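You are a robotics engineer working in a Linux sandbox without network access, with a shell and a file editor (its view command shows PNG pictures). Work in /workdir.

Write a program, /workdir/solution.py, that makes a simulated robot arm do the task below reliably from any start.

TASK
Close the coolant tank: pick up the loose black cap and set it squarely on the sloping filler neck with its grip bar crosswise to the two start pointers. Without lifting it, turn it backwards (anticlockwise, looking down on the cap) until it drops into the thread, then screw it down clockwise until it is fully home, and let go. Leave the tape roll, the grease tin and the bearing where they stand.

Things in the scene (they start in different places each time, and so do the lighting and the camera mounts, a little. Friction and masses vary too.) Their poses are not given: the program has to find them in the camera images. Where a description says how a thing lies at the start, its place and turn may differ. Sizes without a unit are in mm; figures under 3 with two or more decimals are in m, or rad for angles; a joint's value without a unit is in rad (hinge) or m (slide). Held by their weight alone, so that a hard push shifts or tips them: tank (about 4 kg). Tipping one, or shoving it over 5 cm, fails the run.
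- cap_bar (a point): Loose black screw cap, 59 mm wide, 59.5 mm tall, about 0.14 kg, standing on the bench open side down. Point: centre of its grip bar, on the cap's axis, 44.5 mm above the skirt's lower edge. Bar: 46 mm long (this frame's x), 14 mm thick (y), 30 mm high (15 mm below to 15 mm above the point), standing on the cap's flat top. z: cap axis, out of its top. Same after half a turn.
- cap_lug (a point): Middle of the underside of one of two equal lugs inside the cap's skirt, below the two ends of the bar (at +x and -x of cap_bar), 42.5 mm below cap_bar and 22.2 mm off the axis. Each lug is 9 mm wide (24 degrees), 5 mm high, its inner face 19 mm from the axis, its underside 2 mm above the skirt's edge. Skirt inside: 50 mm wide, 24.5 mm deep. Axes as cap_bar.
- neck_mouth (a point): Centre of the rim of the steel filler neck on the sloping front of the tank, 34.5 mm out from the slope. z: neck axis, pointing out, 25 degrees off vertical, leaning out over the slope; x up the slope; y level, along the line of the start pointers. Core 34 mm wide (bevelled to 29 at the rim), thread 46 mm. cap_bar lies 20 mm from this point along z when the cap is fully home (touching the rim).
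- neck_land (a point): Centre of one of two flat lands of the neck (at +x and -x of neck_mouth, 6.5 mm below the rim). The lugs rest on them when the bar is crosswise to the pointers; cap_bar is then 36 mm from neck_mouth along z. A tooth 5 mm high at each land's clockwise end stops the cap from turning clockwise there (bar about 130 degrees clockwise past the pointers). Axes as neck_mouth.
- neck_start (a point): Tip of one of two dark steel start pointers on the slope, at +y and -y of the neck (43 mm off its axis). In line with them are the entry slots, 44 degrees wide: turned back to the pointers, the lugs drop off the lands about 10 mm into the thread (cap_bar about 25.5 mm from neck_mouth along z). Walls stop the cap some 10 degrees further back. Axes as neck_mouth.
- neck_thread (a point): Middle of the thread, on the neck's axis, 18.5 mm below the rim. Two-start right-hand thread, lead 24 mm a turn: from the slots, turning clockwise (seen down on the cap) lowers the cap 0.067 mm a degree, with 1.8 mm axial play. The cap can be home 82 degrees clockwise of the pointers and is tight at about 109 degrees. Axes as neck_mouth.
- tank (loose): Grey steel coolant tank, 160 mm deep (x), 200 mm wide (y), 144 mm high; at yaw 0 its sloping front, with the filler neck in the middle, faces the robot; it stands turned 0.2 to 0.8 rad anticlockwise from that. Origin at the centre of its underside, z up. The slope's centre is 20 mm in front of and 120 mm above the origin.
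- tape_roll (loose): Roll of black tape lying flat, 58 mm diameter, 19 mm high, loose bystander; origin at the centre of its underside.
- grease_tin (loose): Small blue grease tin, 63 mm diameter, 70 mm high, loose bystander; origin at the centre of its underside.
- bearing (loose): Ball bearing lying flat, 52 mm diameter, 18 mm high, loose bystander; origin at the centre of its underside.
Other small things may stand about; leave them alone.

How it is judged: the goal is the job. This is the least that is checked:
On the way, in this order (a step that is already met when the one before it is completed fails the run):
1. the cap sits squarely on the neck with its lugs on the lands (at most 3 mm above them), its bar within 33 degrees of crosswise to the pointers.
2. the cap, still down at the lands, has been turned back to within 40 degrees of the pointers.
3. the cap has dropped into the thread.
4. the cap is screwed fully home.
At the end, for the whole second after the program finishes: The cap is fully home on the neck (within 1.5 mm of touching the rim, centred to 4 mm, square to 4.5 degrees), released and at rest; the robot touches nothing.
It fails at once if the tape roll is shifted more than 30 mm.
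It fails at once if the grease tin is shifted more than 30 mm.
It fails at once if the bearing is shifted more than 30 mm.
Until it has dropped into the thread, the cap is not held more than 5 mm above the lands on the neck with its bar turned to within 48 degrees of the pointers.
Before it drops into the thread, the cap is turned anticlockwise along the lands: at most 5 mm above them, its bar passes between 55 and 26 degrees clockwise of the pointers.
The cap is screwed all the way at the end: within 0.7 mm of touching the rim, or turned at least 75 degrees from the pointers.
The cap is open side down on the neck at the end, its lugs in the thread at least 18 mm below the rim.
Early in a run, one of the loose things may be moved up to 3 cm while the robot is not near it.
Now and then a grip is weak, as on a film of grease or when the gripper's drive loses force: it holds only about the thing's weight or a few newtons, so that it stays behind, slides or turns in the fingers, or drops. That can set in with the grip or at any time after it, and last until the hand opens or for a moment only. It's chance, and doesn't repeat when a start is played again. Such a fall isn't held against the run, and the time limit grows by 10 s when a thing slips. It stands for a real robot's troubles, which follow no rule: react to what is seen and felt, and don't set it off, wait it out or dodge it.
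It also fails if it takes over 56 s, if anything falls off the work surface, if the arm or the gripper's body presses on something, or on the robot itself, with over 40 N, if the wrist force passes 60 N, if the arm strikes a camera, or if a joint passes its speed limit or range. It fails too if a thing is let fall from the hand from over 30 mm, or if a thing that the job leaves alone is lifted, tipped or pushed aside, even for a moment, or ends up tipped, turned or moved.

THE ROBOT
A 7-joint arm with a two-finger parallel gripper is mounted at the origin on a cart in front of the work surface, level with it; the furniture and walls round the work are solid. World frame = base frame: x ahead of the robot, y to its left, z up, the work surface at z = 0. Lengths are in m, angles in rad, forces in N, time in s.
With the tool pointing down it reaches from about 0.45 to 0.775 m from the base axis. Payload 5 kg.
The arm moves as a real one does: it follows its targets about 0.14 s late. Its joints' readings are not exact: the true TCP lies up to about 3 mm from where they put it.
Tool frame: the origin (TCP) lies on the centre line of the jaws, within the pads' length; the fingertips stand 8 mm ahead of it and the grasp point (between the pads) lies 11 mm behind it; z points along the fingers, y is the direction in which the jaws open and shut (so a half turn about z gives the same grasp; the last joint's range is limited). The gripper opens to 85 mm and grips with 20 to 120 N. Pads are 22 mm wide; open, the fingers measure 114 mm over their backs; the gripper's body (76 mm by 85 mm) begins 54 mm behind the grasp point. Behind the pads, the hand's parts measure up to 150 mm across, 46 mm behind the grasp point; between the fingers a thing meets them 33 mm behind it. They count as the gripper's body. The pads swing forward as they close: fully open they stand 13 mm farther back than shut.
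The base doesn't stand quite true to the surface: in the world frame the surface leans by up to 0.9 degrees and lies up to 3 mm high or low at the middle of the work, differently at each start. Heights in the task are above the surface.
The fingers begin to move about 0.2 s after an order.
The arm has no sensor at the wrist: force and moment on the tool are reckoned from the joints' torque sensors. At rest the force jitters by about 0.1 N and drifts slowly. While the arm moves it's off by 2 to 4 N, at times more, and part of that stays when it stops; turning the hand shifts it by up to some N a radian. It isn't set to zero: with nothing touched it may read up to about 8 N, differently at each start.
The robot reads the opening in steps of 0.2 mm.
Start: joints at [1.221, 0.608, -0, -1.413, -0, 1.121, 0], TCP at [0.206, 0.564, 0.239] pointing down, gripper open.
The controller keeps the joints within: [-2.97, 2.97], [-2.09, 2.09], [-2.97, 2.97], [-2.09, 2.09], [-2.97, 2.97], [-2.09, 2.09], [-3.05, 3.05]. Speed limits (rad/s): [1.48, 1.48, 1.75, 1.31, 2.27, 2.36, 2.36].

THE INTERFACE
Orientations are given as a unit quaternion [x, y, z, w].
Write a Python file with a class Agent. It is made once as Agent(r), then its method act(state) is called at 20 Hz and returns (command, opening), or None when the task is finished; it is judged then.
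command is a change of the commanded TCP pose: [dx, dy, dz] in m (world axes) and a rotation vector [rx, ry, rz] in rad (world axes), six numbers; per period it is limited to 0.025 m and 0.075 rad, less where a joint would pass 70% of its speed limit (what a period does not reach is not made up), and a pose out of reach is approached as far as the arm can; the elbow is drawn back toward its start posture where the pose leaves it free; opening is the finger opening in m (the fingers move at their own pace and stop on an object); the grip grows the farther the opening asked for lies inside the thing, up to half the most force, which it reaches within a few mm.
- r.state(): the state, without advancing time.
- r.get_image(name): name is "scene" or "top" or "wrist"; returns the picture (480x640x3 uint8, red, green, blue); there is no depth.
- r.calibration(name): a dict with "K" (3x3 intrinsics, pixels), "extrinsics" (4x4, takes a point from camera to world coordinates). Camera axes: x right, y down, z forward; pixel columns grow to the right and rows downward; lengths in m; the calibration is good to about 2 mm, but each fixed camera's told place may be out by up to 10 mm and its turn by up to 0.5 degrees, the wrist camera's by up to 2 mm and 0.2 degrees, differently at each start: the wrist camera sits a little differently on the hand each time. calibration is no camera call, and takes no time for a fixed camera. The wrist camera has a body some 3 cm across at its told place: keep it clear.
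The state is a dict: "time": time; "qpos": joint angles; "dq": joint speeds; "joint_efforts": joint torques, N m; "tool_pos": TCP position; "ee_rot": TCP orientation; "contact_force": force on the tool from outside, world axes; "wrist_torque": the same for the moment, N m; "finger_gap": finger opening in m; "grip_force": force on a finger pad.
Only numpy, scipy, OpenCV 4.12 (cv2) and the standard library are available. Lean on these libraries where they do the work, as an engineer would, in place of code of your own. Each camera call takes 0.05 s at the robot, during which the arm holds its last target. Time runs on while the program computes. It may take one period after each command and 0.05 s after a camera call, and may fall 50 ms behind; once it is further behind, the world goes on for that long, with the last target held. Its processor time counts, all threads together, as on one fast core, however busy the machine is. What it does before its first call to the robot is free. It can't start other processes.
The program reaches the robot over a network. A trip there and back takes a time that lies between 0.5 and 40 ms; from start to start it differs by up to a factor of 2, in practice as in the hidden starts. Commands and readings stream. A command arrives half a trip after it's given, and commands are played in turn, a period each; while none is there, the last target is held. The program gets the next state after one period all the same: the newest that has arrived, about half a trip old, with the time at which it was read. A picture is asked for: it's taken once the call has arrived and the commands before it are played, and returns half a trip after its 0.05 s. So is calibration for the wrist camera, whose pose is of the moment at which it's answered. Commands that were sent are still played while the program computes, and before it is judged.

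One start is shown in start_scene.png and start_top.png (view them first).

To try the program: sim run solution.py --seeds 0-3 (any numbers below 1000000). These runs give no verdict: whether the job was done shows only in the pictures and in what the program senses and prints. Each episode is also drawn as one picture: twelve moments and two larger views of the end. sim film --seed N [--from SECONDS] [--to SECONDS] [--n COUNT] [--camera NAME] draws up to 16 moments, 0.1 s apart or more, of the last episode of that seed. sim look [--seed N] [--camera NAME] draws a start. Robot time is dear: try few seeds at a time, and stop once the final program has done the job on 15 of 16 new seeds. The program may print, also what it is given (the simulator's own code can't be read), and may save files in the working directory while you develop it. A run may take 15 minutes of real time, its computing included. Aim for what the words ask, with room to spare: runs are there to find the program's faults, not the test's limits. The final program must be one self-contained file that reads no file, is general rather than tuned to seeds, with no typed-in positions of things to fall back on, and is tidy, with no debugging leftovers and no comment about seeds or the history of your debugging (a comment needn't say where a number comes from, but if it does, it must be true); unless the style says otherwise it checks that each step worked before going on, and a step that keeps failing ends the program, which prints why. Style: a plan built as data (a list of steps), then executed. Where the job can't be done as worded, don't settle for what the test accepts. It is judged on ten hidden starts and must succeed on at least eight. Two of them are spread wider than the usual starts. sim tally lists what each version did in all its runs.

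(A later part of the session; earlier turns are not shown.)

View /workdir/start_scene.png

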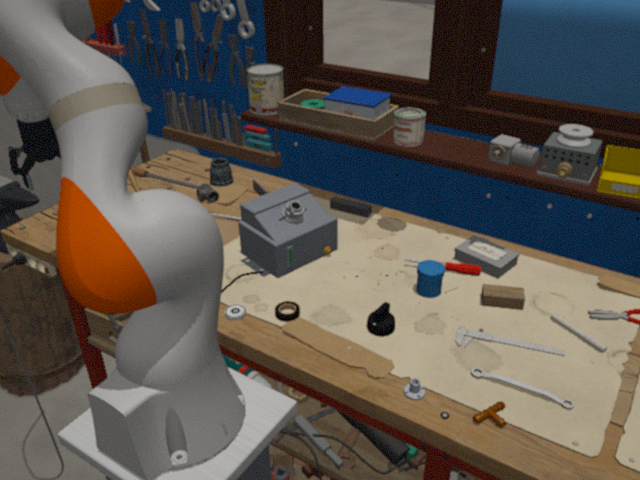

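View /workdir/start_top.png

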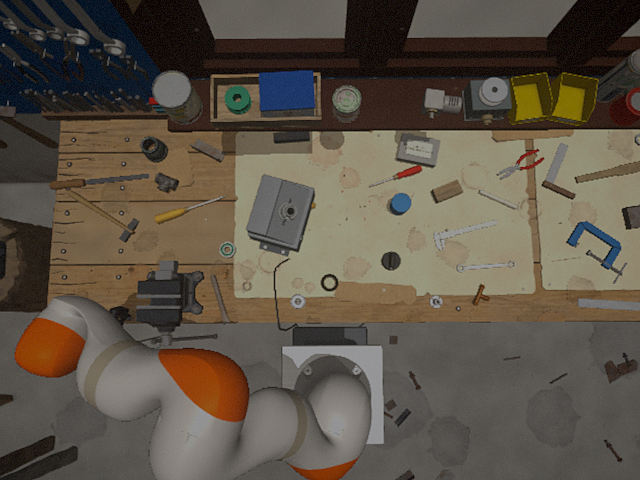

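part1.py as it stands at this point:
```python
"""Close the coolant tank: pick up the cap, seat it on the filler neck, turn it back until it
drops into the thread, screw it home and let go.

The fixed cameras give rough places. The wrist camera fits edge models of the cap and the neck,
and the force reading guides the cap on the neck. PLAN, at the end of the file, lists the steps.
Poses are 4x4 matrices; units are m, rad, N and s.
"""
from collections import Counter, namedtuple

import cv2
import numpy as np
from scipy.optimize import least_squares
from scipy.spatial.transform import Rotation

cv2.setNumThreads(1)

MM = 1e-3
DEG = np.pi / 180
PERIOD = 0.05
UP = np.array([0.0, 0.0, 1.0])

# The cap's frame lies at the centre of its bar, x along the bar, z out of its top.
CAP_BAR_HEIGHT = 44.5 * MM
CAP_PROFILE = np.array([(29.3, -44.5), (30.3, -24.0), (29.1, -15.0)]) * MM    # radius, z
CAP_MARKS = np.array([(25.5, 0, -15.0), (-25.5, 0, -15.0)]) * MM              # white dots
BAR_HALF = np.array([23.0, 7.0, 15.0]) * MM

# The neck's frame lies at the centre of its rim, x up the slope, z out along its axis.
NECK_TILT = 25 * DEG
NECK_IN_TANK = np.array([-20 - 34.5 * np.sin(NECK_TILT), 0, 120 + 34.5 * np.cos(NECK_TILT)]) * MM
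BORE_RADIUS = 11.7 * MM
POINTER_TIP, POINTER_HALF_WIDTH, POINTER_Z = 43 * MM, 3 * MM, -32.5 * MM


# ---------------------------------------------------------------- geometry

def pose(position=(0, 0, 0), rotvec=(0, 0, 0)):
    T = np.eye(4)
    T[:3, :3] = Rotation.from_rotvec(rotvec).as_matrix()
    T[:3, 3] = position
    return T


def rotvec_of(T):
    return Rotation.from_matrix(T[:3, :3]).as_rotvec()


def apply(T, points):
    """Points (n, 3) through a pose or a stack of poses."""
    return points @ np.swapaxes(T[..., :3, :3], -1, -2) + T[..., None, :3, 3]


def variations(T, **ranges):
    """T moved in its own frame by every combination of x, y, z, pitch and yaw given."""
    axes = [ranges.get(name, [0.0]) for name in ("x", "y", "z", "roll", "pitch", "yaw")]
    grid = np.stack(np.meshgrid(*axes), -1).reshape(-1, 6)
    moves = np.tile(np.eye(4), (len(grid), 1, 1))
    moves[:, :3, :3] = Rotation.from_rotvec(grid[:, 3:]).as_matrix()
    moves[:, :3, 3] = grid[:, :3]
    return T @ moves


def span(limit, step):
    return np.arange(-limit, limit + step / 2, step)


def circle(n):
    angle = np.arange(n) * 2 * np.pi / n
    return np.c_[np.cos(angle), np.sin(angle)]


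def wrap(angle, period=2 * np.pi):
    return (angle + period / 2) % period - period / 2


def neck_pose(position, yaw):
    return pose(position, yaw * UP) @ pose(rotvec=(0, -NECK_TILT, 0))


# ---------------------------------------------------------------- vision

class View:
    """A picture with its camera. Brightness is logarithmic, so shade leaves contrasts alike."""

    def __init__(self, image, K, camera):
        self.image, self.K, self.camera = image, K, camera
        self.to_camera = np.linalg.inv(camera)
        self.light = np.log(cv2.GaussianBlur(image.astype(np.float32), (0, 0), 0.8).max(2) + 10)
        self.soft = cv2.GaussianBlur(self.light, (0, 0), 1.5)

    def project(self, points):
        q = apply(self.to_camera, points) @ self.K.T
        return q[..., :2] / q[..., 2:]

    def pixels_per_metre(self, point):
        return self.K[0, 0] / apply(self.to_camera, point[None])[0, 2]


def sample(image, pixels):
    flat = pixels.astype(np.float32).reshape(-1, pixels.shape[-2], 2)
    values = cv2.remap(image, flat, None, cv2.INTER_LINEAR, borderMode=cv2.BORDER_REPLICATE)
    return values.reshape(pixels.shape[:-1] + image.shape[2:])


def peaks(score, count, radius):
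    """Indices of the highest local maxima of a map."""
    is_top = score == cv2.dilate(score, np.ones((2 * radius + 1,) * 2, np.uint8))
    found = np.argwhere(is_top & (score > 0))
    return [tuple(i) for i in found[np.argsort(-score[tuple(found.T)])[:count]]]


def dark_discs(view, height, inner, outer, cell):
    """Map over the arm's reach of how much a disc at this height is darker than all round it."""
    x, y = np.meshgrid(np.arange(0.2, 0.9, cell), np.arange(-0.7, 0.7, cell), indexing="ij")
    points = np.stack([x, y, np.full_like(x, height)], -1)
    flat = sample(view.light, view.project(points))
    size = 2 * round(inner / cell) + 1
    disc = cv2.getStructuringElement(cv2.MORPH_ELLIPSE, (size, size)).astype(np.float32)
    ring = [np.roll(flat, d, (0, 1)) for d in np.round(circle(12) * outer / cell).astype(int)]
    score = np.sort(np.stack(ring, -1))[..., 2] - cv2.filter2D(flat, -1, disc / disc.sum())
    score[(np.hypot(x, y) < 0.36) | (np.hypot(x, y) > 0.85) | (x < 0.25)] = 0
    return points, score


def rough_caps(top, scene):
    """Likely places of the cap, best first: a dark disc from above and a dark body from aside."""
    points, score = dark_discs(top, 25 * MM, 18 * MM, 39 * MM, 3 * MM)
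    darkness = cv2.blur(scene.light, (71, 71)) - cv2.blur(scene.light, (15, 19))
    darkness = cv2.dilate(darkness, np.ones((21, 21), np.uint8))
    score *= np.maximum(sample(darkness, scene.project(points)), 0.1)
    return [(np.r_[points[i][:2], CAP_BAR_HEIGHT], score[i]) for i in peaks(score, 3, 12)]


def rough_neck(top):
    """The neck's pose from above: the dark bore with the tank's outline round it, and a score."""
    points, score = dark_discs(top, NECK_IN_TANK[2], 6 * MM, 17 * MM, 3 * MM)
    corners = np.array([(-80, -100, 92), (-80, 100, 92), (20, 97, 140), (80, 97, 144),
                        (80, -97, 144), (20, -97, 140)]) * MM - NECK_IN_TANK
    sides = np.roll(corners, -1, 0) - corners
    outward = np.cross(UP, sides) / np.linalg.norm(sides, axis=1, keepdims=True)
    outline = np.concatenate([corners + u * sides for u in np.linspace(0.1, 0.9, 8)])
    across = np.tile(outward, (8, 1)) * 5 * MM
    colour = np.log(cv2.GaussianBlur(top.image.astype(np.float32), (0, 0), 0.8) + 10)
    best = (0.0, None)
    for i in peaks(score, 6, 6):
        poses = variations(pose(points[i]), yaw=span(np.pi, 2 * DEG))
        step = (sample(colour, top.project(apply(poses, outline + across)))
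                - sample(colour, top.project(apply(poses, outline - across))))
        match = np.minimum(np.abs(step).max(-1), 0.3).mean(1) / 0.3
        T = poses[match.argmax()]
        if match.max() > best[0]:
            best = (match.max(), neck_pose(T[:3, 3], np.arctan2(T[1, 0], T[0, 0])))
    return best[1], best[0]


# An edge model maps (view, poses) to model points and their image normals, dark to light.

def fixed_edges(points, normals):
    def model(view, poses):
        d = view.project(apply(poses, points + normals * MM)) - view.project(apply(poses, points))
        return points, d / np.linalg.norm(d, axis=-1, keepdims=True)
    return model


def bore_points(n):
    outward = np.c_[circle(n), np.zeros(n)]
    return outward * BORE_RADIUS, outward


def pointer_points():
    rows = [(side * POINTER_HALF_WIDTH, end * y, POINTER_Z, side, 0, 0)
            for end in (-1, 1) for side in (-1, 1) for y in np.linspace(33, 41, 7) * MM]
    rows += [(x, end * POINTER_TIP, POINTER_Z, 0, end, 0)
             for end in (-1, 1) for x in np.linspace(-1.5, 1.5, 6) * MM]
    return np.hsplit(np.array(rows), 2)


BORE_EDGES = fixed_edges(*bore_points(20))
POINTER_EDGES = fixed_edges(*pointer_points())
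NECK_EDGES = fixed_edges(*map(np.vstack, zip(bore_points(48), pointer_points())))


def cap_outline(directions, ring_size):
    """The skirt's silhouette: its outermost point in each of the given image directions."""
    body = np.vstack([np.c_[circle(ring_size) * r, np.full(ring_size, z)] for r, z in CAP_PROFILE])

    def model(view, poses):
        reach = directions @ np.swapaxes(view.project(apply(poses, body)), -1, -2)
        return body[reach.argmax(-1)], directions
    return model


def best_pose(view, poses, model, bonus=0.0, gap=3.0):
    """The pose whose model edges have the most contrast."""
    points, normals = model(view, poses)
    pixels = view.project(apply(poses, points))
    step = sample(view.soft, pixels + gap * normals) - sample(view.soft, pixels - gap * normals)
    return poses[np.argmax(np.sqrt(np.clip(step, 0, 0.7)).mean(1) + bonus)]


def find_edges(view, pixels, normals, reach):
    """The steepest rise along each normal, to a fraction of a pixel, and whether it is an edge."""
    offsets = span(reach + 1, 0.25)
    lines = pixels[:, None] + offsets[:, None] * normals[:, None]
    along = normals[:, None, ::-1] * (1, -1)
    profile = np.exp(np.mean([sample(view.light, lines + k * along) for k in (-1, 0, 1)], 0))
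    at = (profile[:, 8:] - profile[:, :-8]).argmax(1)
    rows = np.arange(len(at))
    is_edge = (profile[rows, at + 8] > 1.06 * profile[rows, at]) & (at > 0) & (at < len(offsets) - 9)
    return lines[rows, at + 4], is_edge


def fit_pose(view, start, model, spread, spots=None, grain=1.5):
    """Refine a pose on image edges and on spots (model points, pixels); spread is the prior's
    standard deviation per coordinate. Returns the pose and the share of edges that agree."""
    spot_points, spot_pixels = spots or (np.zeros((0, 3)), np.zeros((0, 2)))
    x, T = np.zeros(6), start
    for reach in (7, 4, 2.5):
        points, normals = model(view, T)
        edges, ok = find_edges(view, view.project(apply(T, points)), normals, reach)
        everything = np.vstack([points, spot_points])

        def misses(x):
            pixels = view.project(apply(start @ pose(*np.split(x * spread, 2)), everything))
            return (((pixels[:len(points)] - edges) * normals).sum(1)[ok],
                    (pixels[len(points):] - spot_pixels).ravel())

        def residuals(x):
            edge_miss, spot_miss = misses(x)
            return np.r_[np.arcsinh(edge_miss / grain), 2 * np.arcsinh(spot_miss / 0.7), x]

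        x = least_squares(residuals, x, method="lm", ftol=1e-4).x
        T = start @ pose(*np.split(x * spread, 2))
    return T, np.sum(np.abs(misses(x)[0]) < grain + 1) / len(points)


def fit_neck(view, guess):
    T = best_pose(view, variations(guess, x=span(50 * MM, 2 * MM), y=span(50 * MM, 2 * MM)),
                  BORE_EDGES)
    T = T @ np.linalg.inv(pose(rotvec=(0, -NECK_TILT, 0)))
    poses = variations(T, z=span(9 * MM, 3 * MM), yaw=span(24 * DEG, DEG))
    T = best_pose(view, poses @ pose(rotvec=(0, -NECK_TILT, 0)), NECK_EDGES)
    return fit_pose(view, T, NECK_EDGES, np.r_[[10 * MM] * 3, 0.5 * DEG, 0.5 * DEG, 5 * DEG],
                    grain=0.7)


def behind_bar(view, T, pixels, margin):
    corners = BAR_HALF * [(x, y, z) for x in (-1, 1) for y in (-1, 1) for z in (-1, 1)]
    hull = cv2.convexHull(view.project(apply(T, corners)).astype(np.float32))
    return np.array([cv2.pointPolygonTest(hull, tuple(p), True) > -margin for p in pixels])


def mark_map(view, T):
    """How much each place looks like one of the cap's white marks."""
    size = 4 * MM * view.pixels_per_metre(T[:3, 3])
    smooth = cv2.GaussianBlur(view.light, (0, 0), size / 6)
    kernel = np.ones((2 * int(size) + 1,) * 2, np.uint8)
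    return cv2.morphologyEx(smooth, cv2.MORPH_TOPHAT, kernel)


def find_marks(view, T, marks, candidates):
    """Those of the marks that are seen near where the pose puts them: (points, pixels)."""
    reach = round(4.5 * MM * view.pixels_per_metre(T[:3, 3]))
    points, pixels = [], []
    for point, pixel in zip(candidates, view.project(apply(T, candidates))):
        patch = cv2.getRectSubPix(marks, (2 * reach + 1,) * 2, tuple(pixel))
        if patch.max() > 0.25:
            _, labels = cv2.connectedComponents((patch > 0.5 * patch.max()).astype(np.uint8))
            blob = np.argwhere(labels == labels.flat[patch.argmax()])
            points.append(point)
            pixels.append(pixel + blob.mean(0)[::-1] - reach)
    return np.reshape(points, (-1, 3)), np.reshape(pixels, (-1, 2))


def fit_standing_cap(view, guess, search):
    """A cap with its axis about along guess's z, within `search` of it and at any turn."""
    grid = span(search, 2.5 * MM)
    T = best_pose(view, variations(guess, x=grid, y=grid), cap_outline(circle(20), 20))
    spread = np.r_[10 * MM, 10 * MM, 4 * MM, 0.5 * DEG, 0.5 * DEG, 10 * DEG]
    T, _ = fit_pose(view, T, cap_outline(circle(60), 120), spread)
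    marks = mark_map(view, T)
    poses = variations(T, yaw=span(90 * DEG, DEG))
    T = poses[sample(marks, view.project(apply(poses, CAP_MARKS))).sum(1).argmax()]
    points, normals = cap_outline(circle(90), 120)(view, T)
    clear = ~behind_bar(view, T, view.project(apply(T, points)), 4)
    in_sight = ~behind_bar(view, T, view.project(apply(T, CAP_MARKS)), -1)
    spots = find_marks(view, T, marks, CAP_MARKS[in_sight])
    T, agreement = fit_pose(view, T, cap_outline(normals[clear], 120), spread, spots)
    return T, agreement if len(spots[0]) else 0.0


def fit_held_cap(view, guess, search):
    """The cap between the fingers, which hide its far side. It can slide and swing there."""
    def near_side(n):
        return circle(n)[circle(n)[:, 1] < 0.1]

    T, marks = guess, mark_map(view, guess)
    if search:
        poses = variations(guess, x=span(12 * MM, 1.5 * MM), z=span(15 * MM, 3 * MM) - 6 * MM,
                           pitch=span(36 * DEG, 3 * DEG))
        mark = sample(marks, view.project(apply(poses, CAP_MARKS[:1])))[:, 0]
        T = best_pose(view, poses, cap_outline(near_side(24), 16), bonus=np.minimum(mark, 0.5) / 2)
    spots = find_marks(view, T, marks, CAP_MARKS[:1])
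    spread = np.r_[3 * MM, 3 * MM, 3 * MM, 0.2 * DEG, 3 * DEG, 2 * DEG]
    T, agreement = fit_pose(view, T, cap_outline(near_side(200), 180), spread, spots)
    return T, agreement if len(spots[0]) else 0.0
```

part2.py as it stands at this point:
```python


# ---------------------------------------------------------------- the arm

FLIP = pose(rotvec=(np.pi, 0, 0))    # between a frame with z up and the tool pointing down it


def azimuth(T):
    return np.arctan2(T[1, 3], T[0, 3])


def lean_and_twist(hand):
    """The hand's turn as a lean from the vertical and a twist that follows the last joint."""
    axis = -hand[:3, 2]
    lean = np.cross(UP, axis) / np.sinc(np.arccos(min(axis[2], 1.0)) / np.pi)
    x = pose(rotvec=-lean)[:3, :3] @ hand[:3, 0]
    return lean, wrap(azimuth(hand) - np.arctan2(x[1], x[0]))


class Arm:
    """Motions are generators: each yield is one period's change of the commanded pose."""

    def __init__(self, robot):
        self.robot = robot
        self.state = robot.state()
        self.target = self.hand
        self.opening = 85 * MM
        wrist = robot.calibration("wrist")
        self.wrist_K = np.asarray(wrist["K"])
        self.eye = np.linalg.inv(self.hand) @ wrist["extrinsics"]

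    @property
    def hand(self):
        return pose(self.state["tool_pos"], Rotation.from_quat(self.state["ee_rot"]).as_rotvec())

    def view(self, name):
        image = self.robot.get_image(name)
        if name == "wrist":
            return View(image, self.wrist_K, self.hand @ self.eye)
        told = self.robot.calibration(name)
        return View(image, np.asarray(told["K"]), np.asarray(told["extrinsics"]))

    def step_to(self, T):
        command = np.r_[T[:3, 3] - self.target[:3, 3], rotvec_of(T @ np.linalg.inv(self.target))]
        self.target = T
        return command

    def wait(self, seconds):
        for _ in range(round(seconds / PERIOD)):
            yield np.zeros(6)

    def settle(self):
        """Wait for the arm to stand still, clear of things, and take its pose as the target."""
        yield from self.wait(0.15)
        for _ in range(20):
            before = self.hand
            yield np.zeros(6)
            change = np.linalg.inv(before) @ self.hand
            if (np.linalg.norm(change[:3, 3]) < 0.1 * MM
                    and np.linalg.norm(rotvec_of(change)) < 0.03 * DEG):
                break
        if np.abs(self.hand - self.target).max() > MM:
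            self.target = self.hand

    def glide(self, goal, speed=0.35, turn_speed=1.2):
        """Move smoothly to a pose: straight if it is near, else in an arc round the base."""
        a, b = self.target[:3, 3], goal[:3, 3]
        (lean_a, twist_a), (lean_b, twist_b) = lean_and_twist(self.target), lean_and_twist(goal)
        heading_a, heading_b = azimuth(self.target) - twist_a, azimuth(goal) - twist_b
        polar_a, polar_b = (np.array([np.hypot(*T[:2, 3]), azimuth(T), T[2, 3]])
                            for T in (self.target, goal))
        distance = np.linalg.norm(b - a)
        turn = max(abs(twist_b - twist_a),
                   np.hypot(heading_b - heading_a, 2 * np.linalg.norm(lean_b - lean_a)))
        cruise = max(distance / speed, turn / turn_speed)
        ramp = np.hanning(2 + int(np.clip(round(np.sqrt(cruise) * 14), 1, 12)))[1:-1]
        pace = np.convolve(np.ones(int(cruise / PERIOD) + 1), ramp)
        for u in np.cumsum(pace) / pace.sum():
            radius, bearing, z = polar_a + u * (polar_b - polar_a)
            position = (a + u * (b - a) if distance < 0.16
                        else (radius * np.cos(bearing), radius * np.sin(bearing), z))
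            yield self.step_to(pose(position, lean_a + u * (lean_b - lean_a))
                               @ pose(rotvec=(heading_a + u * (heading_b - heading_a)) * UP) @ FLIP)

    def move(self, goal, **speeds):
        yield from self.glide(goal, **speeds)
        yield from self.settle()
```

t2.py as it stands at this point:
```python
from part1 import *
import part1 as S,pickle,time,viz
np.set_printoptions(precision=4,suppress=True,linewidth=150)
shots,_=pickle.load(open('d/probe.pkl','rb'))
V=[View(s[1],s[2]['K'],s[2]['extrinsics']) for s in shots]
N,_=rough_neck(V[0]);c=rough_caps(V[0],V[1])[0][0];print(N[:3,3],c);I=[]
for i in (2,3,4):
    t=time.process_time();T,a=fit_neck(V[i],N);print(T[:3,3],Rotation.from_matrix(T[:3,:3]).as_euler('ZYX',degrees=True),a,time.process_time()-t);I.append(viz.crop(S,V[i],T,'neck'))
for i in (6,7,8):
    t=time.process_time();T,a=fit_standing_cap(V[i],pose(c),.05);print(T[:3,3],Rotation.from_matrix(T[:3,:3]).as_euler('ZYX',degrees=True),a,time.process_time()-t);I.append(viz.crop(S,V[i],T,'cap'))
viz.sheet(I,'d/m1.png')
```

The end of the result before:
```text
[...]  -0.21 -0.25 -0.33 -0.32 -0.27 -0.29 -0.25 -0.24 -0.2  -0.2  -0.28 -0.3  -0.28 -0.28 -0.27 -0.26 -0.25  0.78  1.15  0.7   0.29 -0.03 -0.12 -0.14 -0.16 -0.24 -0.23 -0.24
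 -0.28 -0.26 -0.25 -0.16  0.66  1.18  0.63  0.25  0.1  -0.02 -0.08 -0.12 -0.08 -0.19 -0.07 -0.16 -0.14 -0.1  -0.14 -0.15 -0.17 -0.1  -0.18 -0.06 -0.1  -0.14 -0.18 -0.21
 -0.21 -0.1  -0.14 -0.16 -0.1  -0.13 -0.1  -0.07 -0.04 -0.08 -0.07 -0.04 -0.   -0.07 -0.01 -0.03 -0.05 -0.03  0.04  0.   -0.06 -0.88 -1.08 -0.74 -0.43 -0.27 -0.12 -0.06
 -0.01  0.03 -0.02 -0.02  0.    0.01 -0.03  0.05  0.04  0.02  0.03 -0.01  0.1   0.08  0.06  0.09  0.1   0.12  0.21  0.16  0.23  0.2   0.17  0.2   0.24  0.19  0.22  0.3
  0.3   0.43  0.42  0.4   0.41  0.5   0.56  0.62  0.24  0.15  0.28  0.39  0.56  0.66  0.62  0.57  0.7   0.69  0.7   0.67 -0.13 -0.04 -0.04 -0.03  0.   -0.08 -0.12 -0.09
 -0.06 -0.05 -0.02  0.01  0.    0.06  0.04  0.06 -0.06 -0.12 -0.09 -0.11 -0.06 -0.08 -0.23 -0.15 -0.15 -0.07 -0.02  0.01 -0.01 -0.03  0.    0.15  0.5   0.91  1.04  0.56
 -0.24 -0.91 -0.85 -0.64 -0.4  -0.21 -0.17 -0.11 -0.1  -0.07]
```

```bash
cd /workdir; cat > part3.py <<'E'


# ---------------------------------------------------------------- the job

# Heights of the cap's frame over the neck's, and its turn anticlockwise from the pointers.
HOVER, ON_LANDS, IN_THREAD, HOME = np.array([48, 36, 25.5, 20]) * MM
CROSSWISE, SNUG, TURN_LIMIT = np.array([-90, -95, -122]) * DEG
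LEAD = 24 * MM / (2 * np.pi)
HEIGHT_TOLERANCE = 3 * MM

CAP_IN_HAND = FLIP @ pose((0, 0, 1.5 * MM))    # the fingertips stay clear of the cap's flat top
JAWS_OPEN = 36 * MM
TRAVEL_HEIGHT = 0.225    # of the TCP: a held cap clears the tank

TOUCH_FORCE, PRESS_FORCE, SIDE_FORCE, FORCE_LIMIT = 5.0, 5.0, 6.0, 35.0
GIVE = 0.012 * MM        # per N of excess force and per period
TIGHT_TORQUE = 0.5


class StepFailed(Exception):
    pass


class CapLost(StepFailed):
    pass


class CapSlipped(StepFailed):
    pass


def require(condition, reason, error=StepFailed):
    if not condition:
        raise error(reason)


class Job:
    """The steps and the recoveries that PLAN names, and what they know of the scene."""

    def __init__(self, arm):
        self.arm = arm
        self.neck = None            # pose of the neck
        self.cap = None             # pose of the cap while it is not held
        self.held = CAP_IN_HAND     # pose of the cap in the tool frame while it is held
        self.cap_home = None        # where the cap was picked up from the bench
        self.tried_places = []      # where the cap was looked for in vain
        self.half_turns = 0         # which end of the bar, and so the camera, points up the slope
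        self.height, self.turn, self.shift = HOVER, CROSSWISE, np.zeros(2)    # cap on the neck
        self.free_force = None      # force reading with nothing touched

    # ---- poses and senses

    def on_neck(self, height, turn, shift=(0, 0)):
        return self.neck @ pose((*shift, height), (turn + (self.half_turns + 0.5) * np.pi) * UP)

    def hand_for(self, cap):
        return cap @ np.linalg.inv(self.held)

    def place_on_neck(self, cap):
        """Height, turn and sideways shift of a cap's pose over the neck."""
        T = np.linalg.inv(self.neck) @ cap
        turn = np.arctan2(T[1, 0], T[0, 0]) - (self.half_turns + 0.5) * np.pi
        return T[2, 3], wrap(turn + 55 * DEG, np.pi) - 55 * DEG, T[:2, 3]

    def reached(self):
        return self.place_on_neck(self.arm.hand @ self.held)

    def force(self):
        return self.neck[:3, :3].T @ (self.arm.state["contact_force"] - self.free_force)

    def torque(self):
        return self.neck[:3, 2] @ self.arm.state["wrist_torque"]

    def feel_grip(self):
        gap, grip = self.arm.state["finger_gap"], self.arm.state["grip_force"]
        require(gap > 9 * MM, "the cap is not between the fingers", CapLost)
        require(gap < 17 * MM, "the bar is askew between the fingers", CapSlipped)
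        require(grip > 15, "the grip is weak", CapSlipped)

    def holding(self, motion):
        for command in motion:
            self.feel_grip()
            yield command

    def see_grip(self, view=None, leeway=1.0):
        """Measure how the cap sits in the hand; it must not have moved much since last time."""
        view = view or self.arm.view("wrist")
        hand, before = self.arm.hand, self.held
        for search in (False, True):
            cap, agreement = fit_held_cap(view, hand @ before, search)
            if agreement > 0.85:
                break
        require(agreement > 0.6, "the cap is not seen in its place in the hand", CapSlipped)
        self.held = np.linalg.inv(hand) @ cap
        change = np.linalg.inv(before) @ self.held
        slide, swing = np.linalg.norm(change[:3, 3]), np.linalg.norm(rotvec_of(change))
        require(slide < 2 * MM * leeway and swing < 2.5 * DEG * leeway,
                f"the cap slid {slide / MM:.0f} mm and swung {swing / DEG:.0f} degrees in the hand",
                CapSlipped)

    def see_cap(self, guess, search):
        cap, agreement = fit_standing_cap(self.arm.view("wrist"), guess, search)
        require(agreement > 0.7, "no cap stands where it was expected", CapLost)
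        return cap @ pose(rotvec=np.pi * UP) if cap[:3, 0] @ guess[:3, 0] < 0 else cap

    # ---- motions

    def travel(self, goal):
        """Go to a pose at or above the travel height, rising to that height first."""
        rise = TRAVEL_HEIGHT - 0.04 - self.arm.target[2, 3]
        if rise > 0 and np.linalg.norm(goal[:2, 3] - self.arm.target[:2, 3]) > 0.03:
            yield from self.arm.glide(pose(rise * UP) @ self.arm.target)
        yield from self.arm.move(goal)

    def set_jaws(self, opening):
        self.arm.opening = opening
        yield from self.arm.wait(0.3)
        for _ in range(20):
            gap = self.arm.state["finger_gap"]
            yield from self.arm.wait(PERIOD)
            if abs(self.arm.state["finger_gap"] - gap) < 0.5 * MM:
                break

    def guide(self, descend=0.0, turn=0.0, press=None):
        """One period of moving the cap on the neck, giving way to side forces, and along the
        axis too if a force to press with is given."""
        self.feel_grip()
        force = self.force()
        require(np.linalg.norm(force) < FORCE_LIMIT, "the cap jams on the neck")
        self.shift = self.shift + GIVE * (force[:2] - np.clip(force[:2], -SIDE_FORCE, SIDE_FORCE))
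        if press is not None:
            descend += GIVE * (press - force[2])
        self.height -= descend
        self.turn += turn
        return self.arm.step_to(self.hand_for(self.on_neck(self.height, self.turn, self.shift)))

    def lower_onto(self, expected):
        """Lower the cap along the axis until it touches; the height at which it did."""
        rest = min(self.force()[2], 2.0)
        while self.force()[2] < rest + TOUCH_FORCE and self.height > expected - 7 * MM:
            speed = 9 * MM if self.height > expected + 2 * MM else 3 * MM
            yield self.guide(descend=speed * PERIOD)
        self.height = self.reached()[0]
        for _ in range(4):
            yield self.guide()
        self.see_grip()
        self.height = self.reached()[0] + self.height - self.height
        return self.height

    # ---- steps

    def survey(self):
        top = self.arm.view("top")
        if self.neck is None:
            neck, match = rough_neck(top)
            require(match > 0.5, "the tank is not seen from above")
            self.neck = neck
            self.choose_side()
        places = [p for p in rough_caps(top, self.arm.view("scene"))
                  if all(np.linalg.norm(p - tried) > 0.04 for tried in self.tried_places)]
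        require(places, "the cap is not seen on the bench")
        bearing = np.arctan2(places[0][1], places[0][0])
        self.cap = pose(places[0], bearing * UP)
        yield from ()

    def choose_side(self):
        """Turn the camera down the slope, where the arm reaches best, if the last joint allows."""
        room = []
        for self.half_turns in (0, 1):
            hands = [self.hand_for(self.on_neck(HOME, turn))
                     for turn in np.linspace(-130 * DEG, 10 * DEG, 15)]
            room.append(LAST_JOINT_LIMIT - max(abs(last_joint(hand)) for hand in hands))
        self.half_turns = int(room[1] > 0.2 or room[1] > room[0])

    def find_cap(self):
        x, y, _ = self.cap[:3, 3]
        radius = max(np.hypot(x, y) - 0.06, 0.44)
        above = pose(rotvec=np.arctan2(y, x) * UP) @ pose((radius, 0, TRAVEL_HEIGHT))
        yield from self.travel(above @ FLIP)
        cap = self.see_cap(pose((x, y, CAP_BAR_HEIGHT)), 60 * MM)
        yaw = np.arctan2(cap[1, 0], cap[0, 0])
        next_twist = lean_and_twist(self.hand_for(self.on_neck(HOVER, -55 * DEG)))[1]
        yaw = azimuth(cap) - wrap(azimuth(cap) - yaw - next_twist / 3, np.pi) - next_twist / 3
        self.cap = pose(cap[:3, 3], yaw * UP)

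    def aim_at_cap(self):
        self.arm.opening = JAWS_OPEN
        for _ in range(3):
            yield from self.arm.move(self.cap @ pose((0, 0, 65 * MM)) @ FLIP)
            cap = self.see_cap(self.cap, 35 * MM)
            moved = np.linalg.norm(cap[:2, 3] - self.cap[:2, 3])
            self.cap = self.cap_home = pose(cap[:3, 3], np.arctan2(cap[1, 0], cap[0, 0]) * UP)
            if moved < 6 * MM:
                return
        raise StepFailed("the cap does not keep still")

    def grasp(self):
        self.held = CAP_IN_HAND
        yield from self.arm.move(self.hand_for(self.cap), speed=0.12)
        yield from self.set_jaws(0.0)
        self.feel_grip()

    def lift(self):
        yield from self.holding(self.arm.move(pose(15 * MM * UP) @ self.arm.target, speed=0.1))
        self.see_grip(leeway=2.0)

    def measure_neck(self):
        """Two looks with the hand turned differently also show how the camera sits on it."""
        hands, necks = [], []
        for turn in (-55 * DEG, -125 * DEG):
            aside = self.on_neck(85 * MM, turn) @ pose((-55 * MM, 0, 0))
            yield from self.holding(self.travel(self.hand_for(aside)))
            view = self.arm.view("wrist")
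            self.see_grip(view)
            neck, agreement = fit_neck(view, self.neck)
            require(agreement > 0.6, "the neck is not seen where it was expected")
            self.neck = neck_pose(neck[:3, 3], np.arctan2(-neck[0, 1], neck[1, 1]))
            hands.append(self.arm.hand[:3, :2])
            necks.append(neck)
        # The neck is in one place for both looks, and the jaws centre the bar.
        equations = np.vstack([hands[0] - hands[1], (0, 1)])
        misses = np.r_[necks[0][:3, 3] - necks[1][:3, 3], self.held[1, 3]]
        error = np.linalg.lstsq(equations, misses, rcond=None)[0]
        require(np.linalg.norm(error) < 5 * MM, "the two looks at the neck disagree")
        self.arm.eye[:2, 3] -= error
        self.held[:2, 3] -= error
        self.neck = pose(np.mean([n[:3, 3] - h @ error for n, h in zip(necks, hands)], 0),
                         Rotation.from_matrix([n[:3, :3] for n in necks]).mean().as_rotvec())

    def hover(self):
        self.height, self.turn, self.shift = HOVER, CROSSWISE, np.zeros(2)
        yield from self.holding(self.arm.glide(self.hand_for(self.on_neck(65 * MM, CROSSWISE))))
        yield from self.holding(self.arm.move(self.hand_for(self.on_neck(HOVER, CROSSWISE))))
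        self.see_grip()
        self.free_force = self.arm.state["contact_force"]

    def seat(self):
        height = yield from self.lower_onto(ON_LANDS)
        require(abs(height - ON_LANDS) < HEIGHT_TOLERANCE,
                f"the cap stopped {(height - ON_LANDS) / MM:.1f} mm from the lands")
        self.neck = self.neck @ pose((0, 0, height - ON_LANDS))
        self.height = ON_LANDS

    def turn_back(self):
        for step in steps(-self.turn, 0.9):
            yield self.guide(turn=step, press=PRESS_FORCE)
        for _ in range(3):
            yield self.guide()
        require(abs(self.reached()[1]) < 5 * DEG, "the cap did not turn back to the pointers")

    def drop(self):
        for turn in (0, 6 * DEG, -6 * DEG):
            for step in steps(turn - self.turn, 0.3):
                yield self.guide(turn=step)
            height = yield from self.lower_onto(IN_THREAD + LEAD * turn)
            if height < IN_THREAD + HEIGHT_TOLERANCE:
                return
        raise StepFailed("the cap does not drop into the thread")

    def screw(self):
        for step in steps(SNUG - self.turn, 0.9):
            sinking = self.height > HOME + 0.2 * MM
            yield self.guide(descend=-step * LEAD * sinking, turn=step, press=PRESS_FORCE)
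        height = self.reached()[0]
        require(height < HOME + 1.5 * MM, f"the cap stands {(height - HOME) / MM:.1f} mm high")

    def tighten(self):
        torques = []
        while self.turn > TURN_LIMIT:
            yield self.guide(turn=-0.25 * PERIOD, press=PRESS_FORCE)
            torques.append(self.torque())
            if len(torques) > 8 and np.mean(torques[-2:]) > np.mean(torques[:6]) + TIGHT_TORQUE:
                break
        else:
            raise StepFailed("the cap does not get tight")
        yield from self.arm.wait(0.15)

    def release(self):
        self.cap = self.arm.hand @ self.held
        yield from self.set_jaws(JAWS_OPEN)
        require(self.arm.state["finger_gap"] > JAWS_OPEN - 3 * MM, "the fingers do not open")
        yield from self.arm.move(self.arm.target @ pose((0, 0, -65 * MM)), speed=0.15)

    def inspect(self):
        self.cap = self.see_cap(self.cap, 10 * MM)
        height, turn, shift = self.place_on_neck(self.cap)
        print(f"cap {(height - HOME) / MM:+.1f} mm from home, {np.linalg.norm(shift) / MM:.1f} mm "
              f"off the axis, {-turn / DEG:.0f} degrees past the pointers")
        require(height < HOME + HEIGHT_TOLERANCE and turn < SNUG, "the cap is not home")
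        yield from ()

    # ---- recoveries: each returns the step to go on from

    def try_again(self, error):
        yield from self.arm.wait(0.2)

    def look_elsewhere(self, error):
        """Move the arm out of the fixed cameras' way."""
        self.arm.opening = JAWS_OPEN
        yield from self.travel(self.arm.start)
        return Job.survey

    def put_back(self, error):
        """A grip that has slipped is renewed with the cap standing on the bench."""
        if not isinstance(error, (CapLost, CapSlipped)):
            return (yield from self.look_for_tank())
        yield from self.arm.settle()
        try:
            yield from self.carry_back()
        except CapLost:
            if self.arm.target[2, 3] > 0.12:
                return (yield from self.look_elsewhere(error))
        yield from self.set_jaws(JAWS_OPEN + 15 * MM)
        self.cap = self.cap_home
        yield from self.arm.glide(pose(40 * MM * UP) @ self.arm.target, speed=0.2)
        return Job.aim_at_cap

    def carry_back(self):
        def still_there(motion):
            for command in motion:
                require(self.arm.state["finger_gap"] > 9 * MM, "the cap fell", CapLost)
                yield command

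        if np.linalg.norm(self.arm.target[:2, 3] - self.cap_home[:2, 3]) > 0.01:
            above = self.cap_home @ pose((0, 0, TRAVEL_HEIGHT - CAP_BAR_HEIGHT)) @ FLIP
            yield from still_there(self.arm.glide(self.arm.target @ pose((0, 0, -15 * MM))))
            yield from still_there(self.arm.glide(above))
            yield from still_there(self.arm.move(self.cap_home @ pose((0, 0, 45 * MM)) @ FLIP))
        with suppress(CapSlipped):
            self.see_grip()
        goal = self.hand_for(self.cap_home @ pose((0, 0, 1 * MM)))
        yield from still_there(self.arm.move(goal, speed=0.08))

    def look_for_tank(self):
        yield from self.arm.move(self.arm.target @ pose((0, 0, -40 * MM)))
        neck, agreement = fit_neck(self.arm.view("wrist"), self.neck)
        if agreement > 0.6:
            self.neck = neck
        return Job.measure_neck

    def regrip(self, error):
        """Let the cap rest on the neck, grip it afresh and go on from where it then stands."""
        self.cap = self.arm.hand @ self.held
        yield self.arm.step_to(self.arm.hand)
        yield from self.set_jaws(JAWS_OPEN)
        if self.place_on_neck(self.arm.hand @ CAP_IN_HAND)[0] < 70 * MM:
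            yield from self.arm.move(self.arm.target @ pose((0, 0, -55 * MM)), speed=0.15)
        height, turn, _ = self.place_on_neck(self.cap)
        try:
            self.cap = self.see_cap(self.on_neck(min(height, ON_LANDS), turn), 10 * MM)
        except CapLost:
            return (yield from self.look_elsewhere(error))
        height, turn, shift = self.place_on_neck(self.cap)
        self.cap = self.on_neck(height, turn, shift)
        self.free_force = self.arm.state["contact_force"]
        yield from self.grasp()
        with suppress(CapSlipped):
            self.see_grip()
        self.height, self.turn, self.shift = self.reached()
        if self.height < IN_THREAD + HEIGHT_TOLERANCE + MM:
            return Job.screw
        return Job.seat if self.turn < -60 * DEG else Job.turn_back


Step = namedtuple("Step", "title action recovery")

PLAN = [
    Step("find the tank and the cap", Job.survey, Job.try_again),
    Step("find the cap's bar", Job.find_cap, Job.look_elsewhere),
    Step("line up over the bar", Job.aim_at_cap, Job.look_elsewhere),
    Step("grasp the bar", Job.grasp, Job.put_back),
    Step("lift the cap", Job.lift, Job.put_back),
    Step("measure the neck", Job.measure_neck, Job.put_back),
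    Step("hold the cap over the neck", Job.hover, Job.put_back),
    Step("set the cap on the lands", Job.seat, Job.regrip),
    Step("turn it back to the pointers", Job.turn_back, Job.regrip),
    Step("let it drop into the thread", Job.drop, Job.regrip),
    Step("screw it down", Job.screw, Job.regrip),
    Step("tighten it", Job.tighten, Job.regrip),
    Step("let go", Job.release, Job.try_again),
    Step("check that it is home", Job.inspect, Job.regrip),
]
ATTEMPTS = 3


def execute(plan, job):
    """Run the steps in turn. After a failure the step's recovery says where to go on."""
    failures, index = Counter(), 0
    while index < len(plan):
        step = plan[index]
        try:
            yield from step.action(job)
            index += 1
        except StepFailed as error:
            failures[step] += 1
            print(f"{job.arm.state['time']:.1f} s: failed to {step.title}: {error}")
            if failures[step] == ATTEMPTS:
                print(f"giving up after {ATTEMPTS} attempts to {step.title}")
                return
            resume = yield from step.recovery(job, error)
            index = [s.action for s in plan].index(resume or step.action)
    print("the tank is closed")


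class Agent:
    def __init__(self, robot):
        self.arm = Arm(robot)
        self.commands = execute(PLAN, Job(self.arm))

    def act(self, state):
        self.arm.state = state
        command = next(self.commands, None)
        return None if command is None else (command, self.arm.opening)
E
python3 - <<'E'
s=open('/workdir/part1.py').read()
s=s.replace("from collections import Counter, namedtuple\n","from collections import Counter, namedtuple\nfrom contextlib import suppress\n")
s=s.replace("return [(np.r_[points[i][:2], CAP_BAR_HEIGHT], score[i]) for i in peaks(score, 3, 12)]","return [np.r_[points[i][:2], CAP_BAR_HEIGHT] for i in peaks(score, 3, 12)]")
open('/workdir/part1.py','w').write(s)
s=open('/workdir/part2.py').read()
s=s.replace('''

def azimuth''','''SHOULDER_HEIGHT, UPPER_ARM, FOREARM, WRIST_TO_TCP = 0.36, 0.42, 0.40, 0.291
LAST_JOINT_LIMIT = 3.05


def last_joint(hand):
    """The last joint's angle for a pose, with the elbow up."""
    wrist = hand[:3, 3] - WRIST_TO_TCP * hand[:3, 2] - SHOULDER_HEIGHT * UP
    cosine = (wrist @ wrist - UPPER_ARM ** 2 - FOREARM ** 2) / (2 * UPPER_ARM * FOREARM)
    elbow = np.arccos(np.clip(cosine, -1, 1))
    pitch = (np.arctan2(np.hypot(*wrist[:2]), wrist[2]) + elbow
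             - np.arctan2(FOREARM * np.sin(elbow), UPPER_ARM + FOREARM * np.cos(elbow)))
    forearm = Rotation.from_euler("ZY", (np.arctan2(wrist[1], wrist[0]), pitch))
    return wrap((forearm.inv() * Rotation.from_matrix(hand[:3, :3])).as_euler("ZYZ")[2] + np.pi)


def steps(distance, speed):
    """A distance split into periods, with a smooth start and stop."""
    cruise = abs(distance) / speed
    ramp = np.hanning(2 + int(np.clip(round(np.sqrt(cruise) * 12), 1, 10)))[1:-1]
    pace = np.convolve(np.ones(int(cruise / PERIOD) + 1), ramp)
    return distance * pace / pace.sum()


def azimuth''',1)
a=s.index("        cruise = max(distance");b=s.index("            radius, bearing, z")
s=s[:a]+"        for u in np.cumsum(steps(1.0, 1 / max(distance / speed, turn / turn_speed, 1e-6))):\n"+s[b:]
s=s.replace("self.target = self.hand\n        self.opening","self.start = self.target = self.hand\n        self.opening")
open('/workdir/part2.py','w').write(s)
s=open('/workdir/part3.py').read()
s=s.replace('''        self.see_grip()
        self.height = self.reached()[0] + self.height - self.height
        return self.height''','''        self.see_grip()
        self.height, self.turn, self.shift = self.place_on_neck(self.arm.target @ self.held)
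        return self.reached()[0]''')
s=s.replace("        self.height = ON_LANDS\n","        self.height += ON_LANDS - height\n")
open('/workdir/part3.py','w').write(s)
E
cat > devtail.py <<'E'


# ---- development recorder
import pickle, time as _t
np.set_printoptions(precision=2,suppress=True,linewidth=170)
def _e(T): return np.r_[T[:3,3]*1e3,Rotation.from_matrix(T[:3,:3]).as_euler('ZYX',degrees=True)].round(1)
REC=dict(shots=[],log=[],fits=[],tag='')
_view=Arm.view
def _v(s,n):
    v=_view(s,n); v.idx=len(REC['shots']); REC['shots'].append((REC['tag'],v.image,v.K,v.camera,s.hand,s.state['time'])); return v
Arm.view=_v
def _wrapfit(name):
    f=globals()[name]
    def g(view,*a):
        T,q=f(view,*a); REC['fits'].append((name,view.idx,a,T,q)); return T,q
    globals()[name]=g
for _n in('fit_neck','fit_held_cap','fit_standing_cap'): _wrapfit(_n)
def _wrapstep(st):
    def act(job):
        REC['tag']=st.action.__name__; REC['job']=job
        yield from st.action(job)
        if st.action.__name__ in('seat','drop','screw','tighten','measure_neck'):
            h,t,sh=job.reached(); print('  %s t=%.1f h=%.1f turn=%.0f'%(REC['tag'],job.arm.state['time'],h*1e3,t/DEG),sh*1e3,'held',_e(FLIP@job.held),'neck',_e(job.neck),job.half_turns,job.force() if job.free_force is not None else '')
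    return act
class _L(list): pass
_P=PLAN; PLAN=[]
for _s in _P:
    _a=_wrapstep(_s); PLAN.append(Step(_s.title,_a,_s.recovery))
_M={s.action:p.action for s,p in zip(_P,PLAN)}
def _wraprec(f):
    def g(job,e):
        REC['tag']='R'+f.__name__; r=yield from f(job,e); return _M.get(r)
    return g
PLAN=[Step(s.title,s.action,_wraprec(s.recovery)) for s in PLAN]
_act=Agent.act
def _a2(s,st):
    j=REC.get('job'); REC['log'].append((REC['tag'],st,s.arm.target,j and j.neck,j and j.held,j and j.free_force))
    end=False
    try: c=_act(s,st)
    except Exception:
        import traceback; traceback.print_exc(file=__import__('sys').stdout); c=None
    if c is None or (st['time']>55 and not REC.get('saved')):
        REC['saved']=1; f='d/run_%d.pkl'%(abs(REC['shots'][0][3][0,3])*1e7%1e5); print(f,'minq',np.round(np.min([[2.97,2.09,2.97,2.09,2.97,2.09,3.05]-abs(l[1]['qpos']) for l in REC['log']],0),2),'fits',[round(float(x[4]),2) for x in REC['fits']])
        pickle.dump({k:REC[k] for k in('shots','log','fits')},open(f,'wb'))
    return c
Agent.act=_a2
E
cat part1.py part2.py part3.py > solution.py; cat solution.py devtail.py > dev.py; sim run dev.py --seeds 5-8
```

```text
seed 5: ran (33.38 s, 0.06 s of it while the program computed)
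  peaks (forces smoothed over 0.04 s; joint_speed as a share of its limit): {'wrist_N': 17.41, 'joint_speed': 0.49}
  printed:
      measure_neck t=15.8 h=85.9 turn=-125 [ 45.31 -32.69] held [-0.4 -0.   3.6 -0.5  0.2 -0. ] neck [545.5 204.8 150.5  49.4 -24.9   0.2] 1 
      seat t=23.0 h=36.0 turn=-90 [0.12 0.02] held [-0.5 -0.1  3.4 -0.4  0.5 -0.1] neck [544.8 203.9 152.9  49.4 -24.9   0.2] 1 [-1.4   1.69  6.39]
      drop t=27.2 h=25.6 turn=0 [0.11 0.01] held [-0.5 -0.1  3.5 -0.3  0.6 -0.1] neck [544.8 203.9 152.9  49.4 -24.9   0.2] 1 [3.57 0.85 5.81]
      screw t=29.6 h=20.2 turn=-94 [0.07 0.03] held [-0.5 -0.1  3.5 -0.3  0.6 -0.1] neck [544.8 203.9 152.9  49.4 -24.9   0.2] 1 [-3.27  2.44  7.44]
      tighten t=30.5 h=20.1 turn=-105 [-0.04  0.19] held [-0.5 -0.1  3.5 -0.3  0.6 -0.1] neck [544.8 203.9 152.9  49.4 -24.9   0.2] 1 [-1.42  2.06  4.88]
    cap -1.4 mm from home, 0.5 mm off the axis, 103 degrees past the pointers
    the tank is closed
    d/run_63432.pkl minq [1.75 1.28 2.11 0.18 2.21 0.97 0.13] fits [1.0, 0.99, 0.95, 0.96, 0.95, 0.97, 1.0, 0.96, 0.95, 0.96, 0.98]
seed 6: ran (27.77 s, 0.1 s of it while the program computed)
  peaks (forces smoothed over 0.04 s; joint_speed as a share of its limit): {'wrist_N': 5.51, 'joint_speed': 0.48}
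  printed:
      measure_neck t=13.0 h=85.4 turn=-125 [ 44.07 -30.88] held [ 1.1  0.1  3.3 -0.4  0.9 -0. ] neck [597.1  18.3 152.7  52.6 -24.4   0.4] 1 
      seat t=16.4 h=36.0 turn=-90 [0.03 0.14] held [ 1.   0.   4.1 -0.3  1.1 -0.1] neck [596.7  17.8 154.3  52.6 -24.4   0.4] 1 [-0.22 -0.84 -0.05]
      drop t=20.6 h=25.9 turn=0 [-0.01 -0.03] held [ 1.2 -0.   4.4 -0.2  1.7 -0.1] neck [596.7  17.8 154.3  52.6 -24.4   0.4] 1 [ 3.95 -4.69  5.18]
      screw t=23.0 h=19.9 turn=-94 [-0.04 -0.07] held [ 1.2 -0.   4.4 -0.2  1.7 -0.1] neck [596.7  17.8 154.3  52.6 -24.4   0.4] 1 [-1.69  0.    4.94]
      tighten t=24.9 h=19.6 turn=-120 [0.14 0.08] held [ 1.2 -0.   4.4 -0.2  1.7 -0.1] neck [596.7  17.8 154.3  52.6 -24.4   0.4] 1 [0.28 2.89 5.  ]
    cap -0.4 mm from home, 0.6 mm off the axis, 118 degrees past the pointers
    the tank is closed
    d/run_84316.pkl minq [1.75 1.19 2.46 0.34 2.38 0.97 0.71] fits [1.0, 0.98, 1.0, 0.97, 0.96, 0.94, 0.97, 0.99, 0.96, 0.93, 0.94, 1.0]
seed 7: ran (36.73 s, 0.06 s of it while the program computed)
  peaks (forces smoothed over 0.04 s; joint_speed as a share of its limit): {'wrist_N': 16.1, 'joint_speed': 0.52}
  printed:
      measure_neck t=11.4 h=85.5 turn=-125 [ 46.34 -31.27] held [ 0.8  0.2  3.  -0.4  0.8 -0.1] neck [602.6 152.6 155.2  47.7 -25.    0.2] 1 
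      seat t=14.5 h=36.0 turn=-90 [0.17 0.06] held [ 0.7  0.1  2.7 -0.3  1.  -0.1] neck [602.2 152.  156.8  47.7 -25.    0.2] 1 [-4.92  0.28 10.81]
      drop t=18.7 h=25.6 turn=0 [0.15 0.21] held [ 0.6  0.1  2.7 -0.2  0.8 -0.2] neck [602.2 152.  156.8  47.7 -25.    0.2] 1 [-2.44 -3.07  5.64]
    18.9 s: failed to screw it down: the grip is weak
    25.5 s: failed to find the cap's bar: no cap stands where it was expected
    30.4 s: failed to find the cap's bar: no cap stands where it was expected
    35.4 s: failed to find the cap's bar: no cap stands where it was expected
    giving up after 3 attempts to find the cap's bar
    d/run_69303.pkl minq [1.75 1.39 2.48 0.13 2.4  0.95 0.39] fits [1.0, 1.0, 0.94, 0.95, 0.98, 0.96, 0.97, 0.97, 0.94, 0.96, 0.46, 0.0, 0.0, 0.0]
seed 8: ran (26.08 s, 0.06 s of it while the program computed)
  peaks (forces smoothed over 0.04 s; joint_speed as a share of its limit): {'wrist_N': 8.81, 'joint_speed': 0.47}
  printed:
      measure_neck t=11.8 h=86.6 turn=-125 [ 44.46 -30.48] held [ 1.3  0.3  3.2 -0.2  0.2 -0.1] neck [600.8 143.  149.9  66.8 -24.3   0.3] 1 
      seat t=14.9 h=36.0 turn=-90 [0.   0.01] held [ 1.2  0.2  2.9 -0.1  0.3 -0.2] neck [600.6 142.4 151.3  66.8 -24.3   0.3] 1 [-0.36  0.62  5.9 ]
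      drop t=19.3 h=25.7 turn=0 [0.05 0.93] held [ 1.2  0.2  3.1  0.   0.5 -0.2] neck [600.6 142.4 151.3  66.8 -24.3   0.3] 1 [-3.99  8.06  6.1 ]
      screw t=21.6 h=20.3 turn=-94 [0.06 1.46] held [ 1.2  0.2  3.1  0.   0.5 -0.2] neck [600.6 142.4 151.3  66.8 -24.3   0.3] 1 [-1.42  1.35  7.65]
      tighten t=23.2 h=20.2 turn=-115 [-0.06  1.48] held [ 1.2  0.2  3.1  0.   0.5 -0.2] neck [600.6 142.4 151.3  66.8 -24.3   0.3] 1 [-1.53 -1.89  2.22]
    cap -0.8 mm from home, 1.8 mm off the axis, 114 degrees past the pointers
    the tank is closed
    d/run_27057.pkl minq [1.75 1.3  2.45 0.22 2.44 0.97 0.7 ] fits [1.0, 1.0, 0.95, 0.93, 1.0, 0.97, 1.0, 0.94, 0.96, 0.91, 0.99]
seed 5 drawn, picture: /workdir/pics/film_7_5.png
seed 6 drawn, picture: /workdir/pics/film_7_6.png
seed 7 drawn, picture: /workdir/pics/film_7_7.png
seed 8 drawn, picture: /workdir/pics/film_7_8.png
4 run
```

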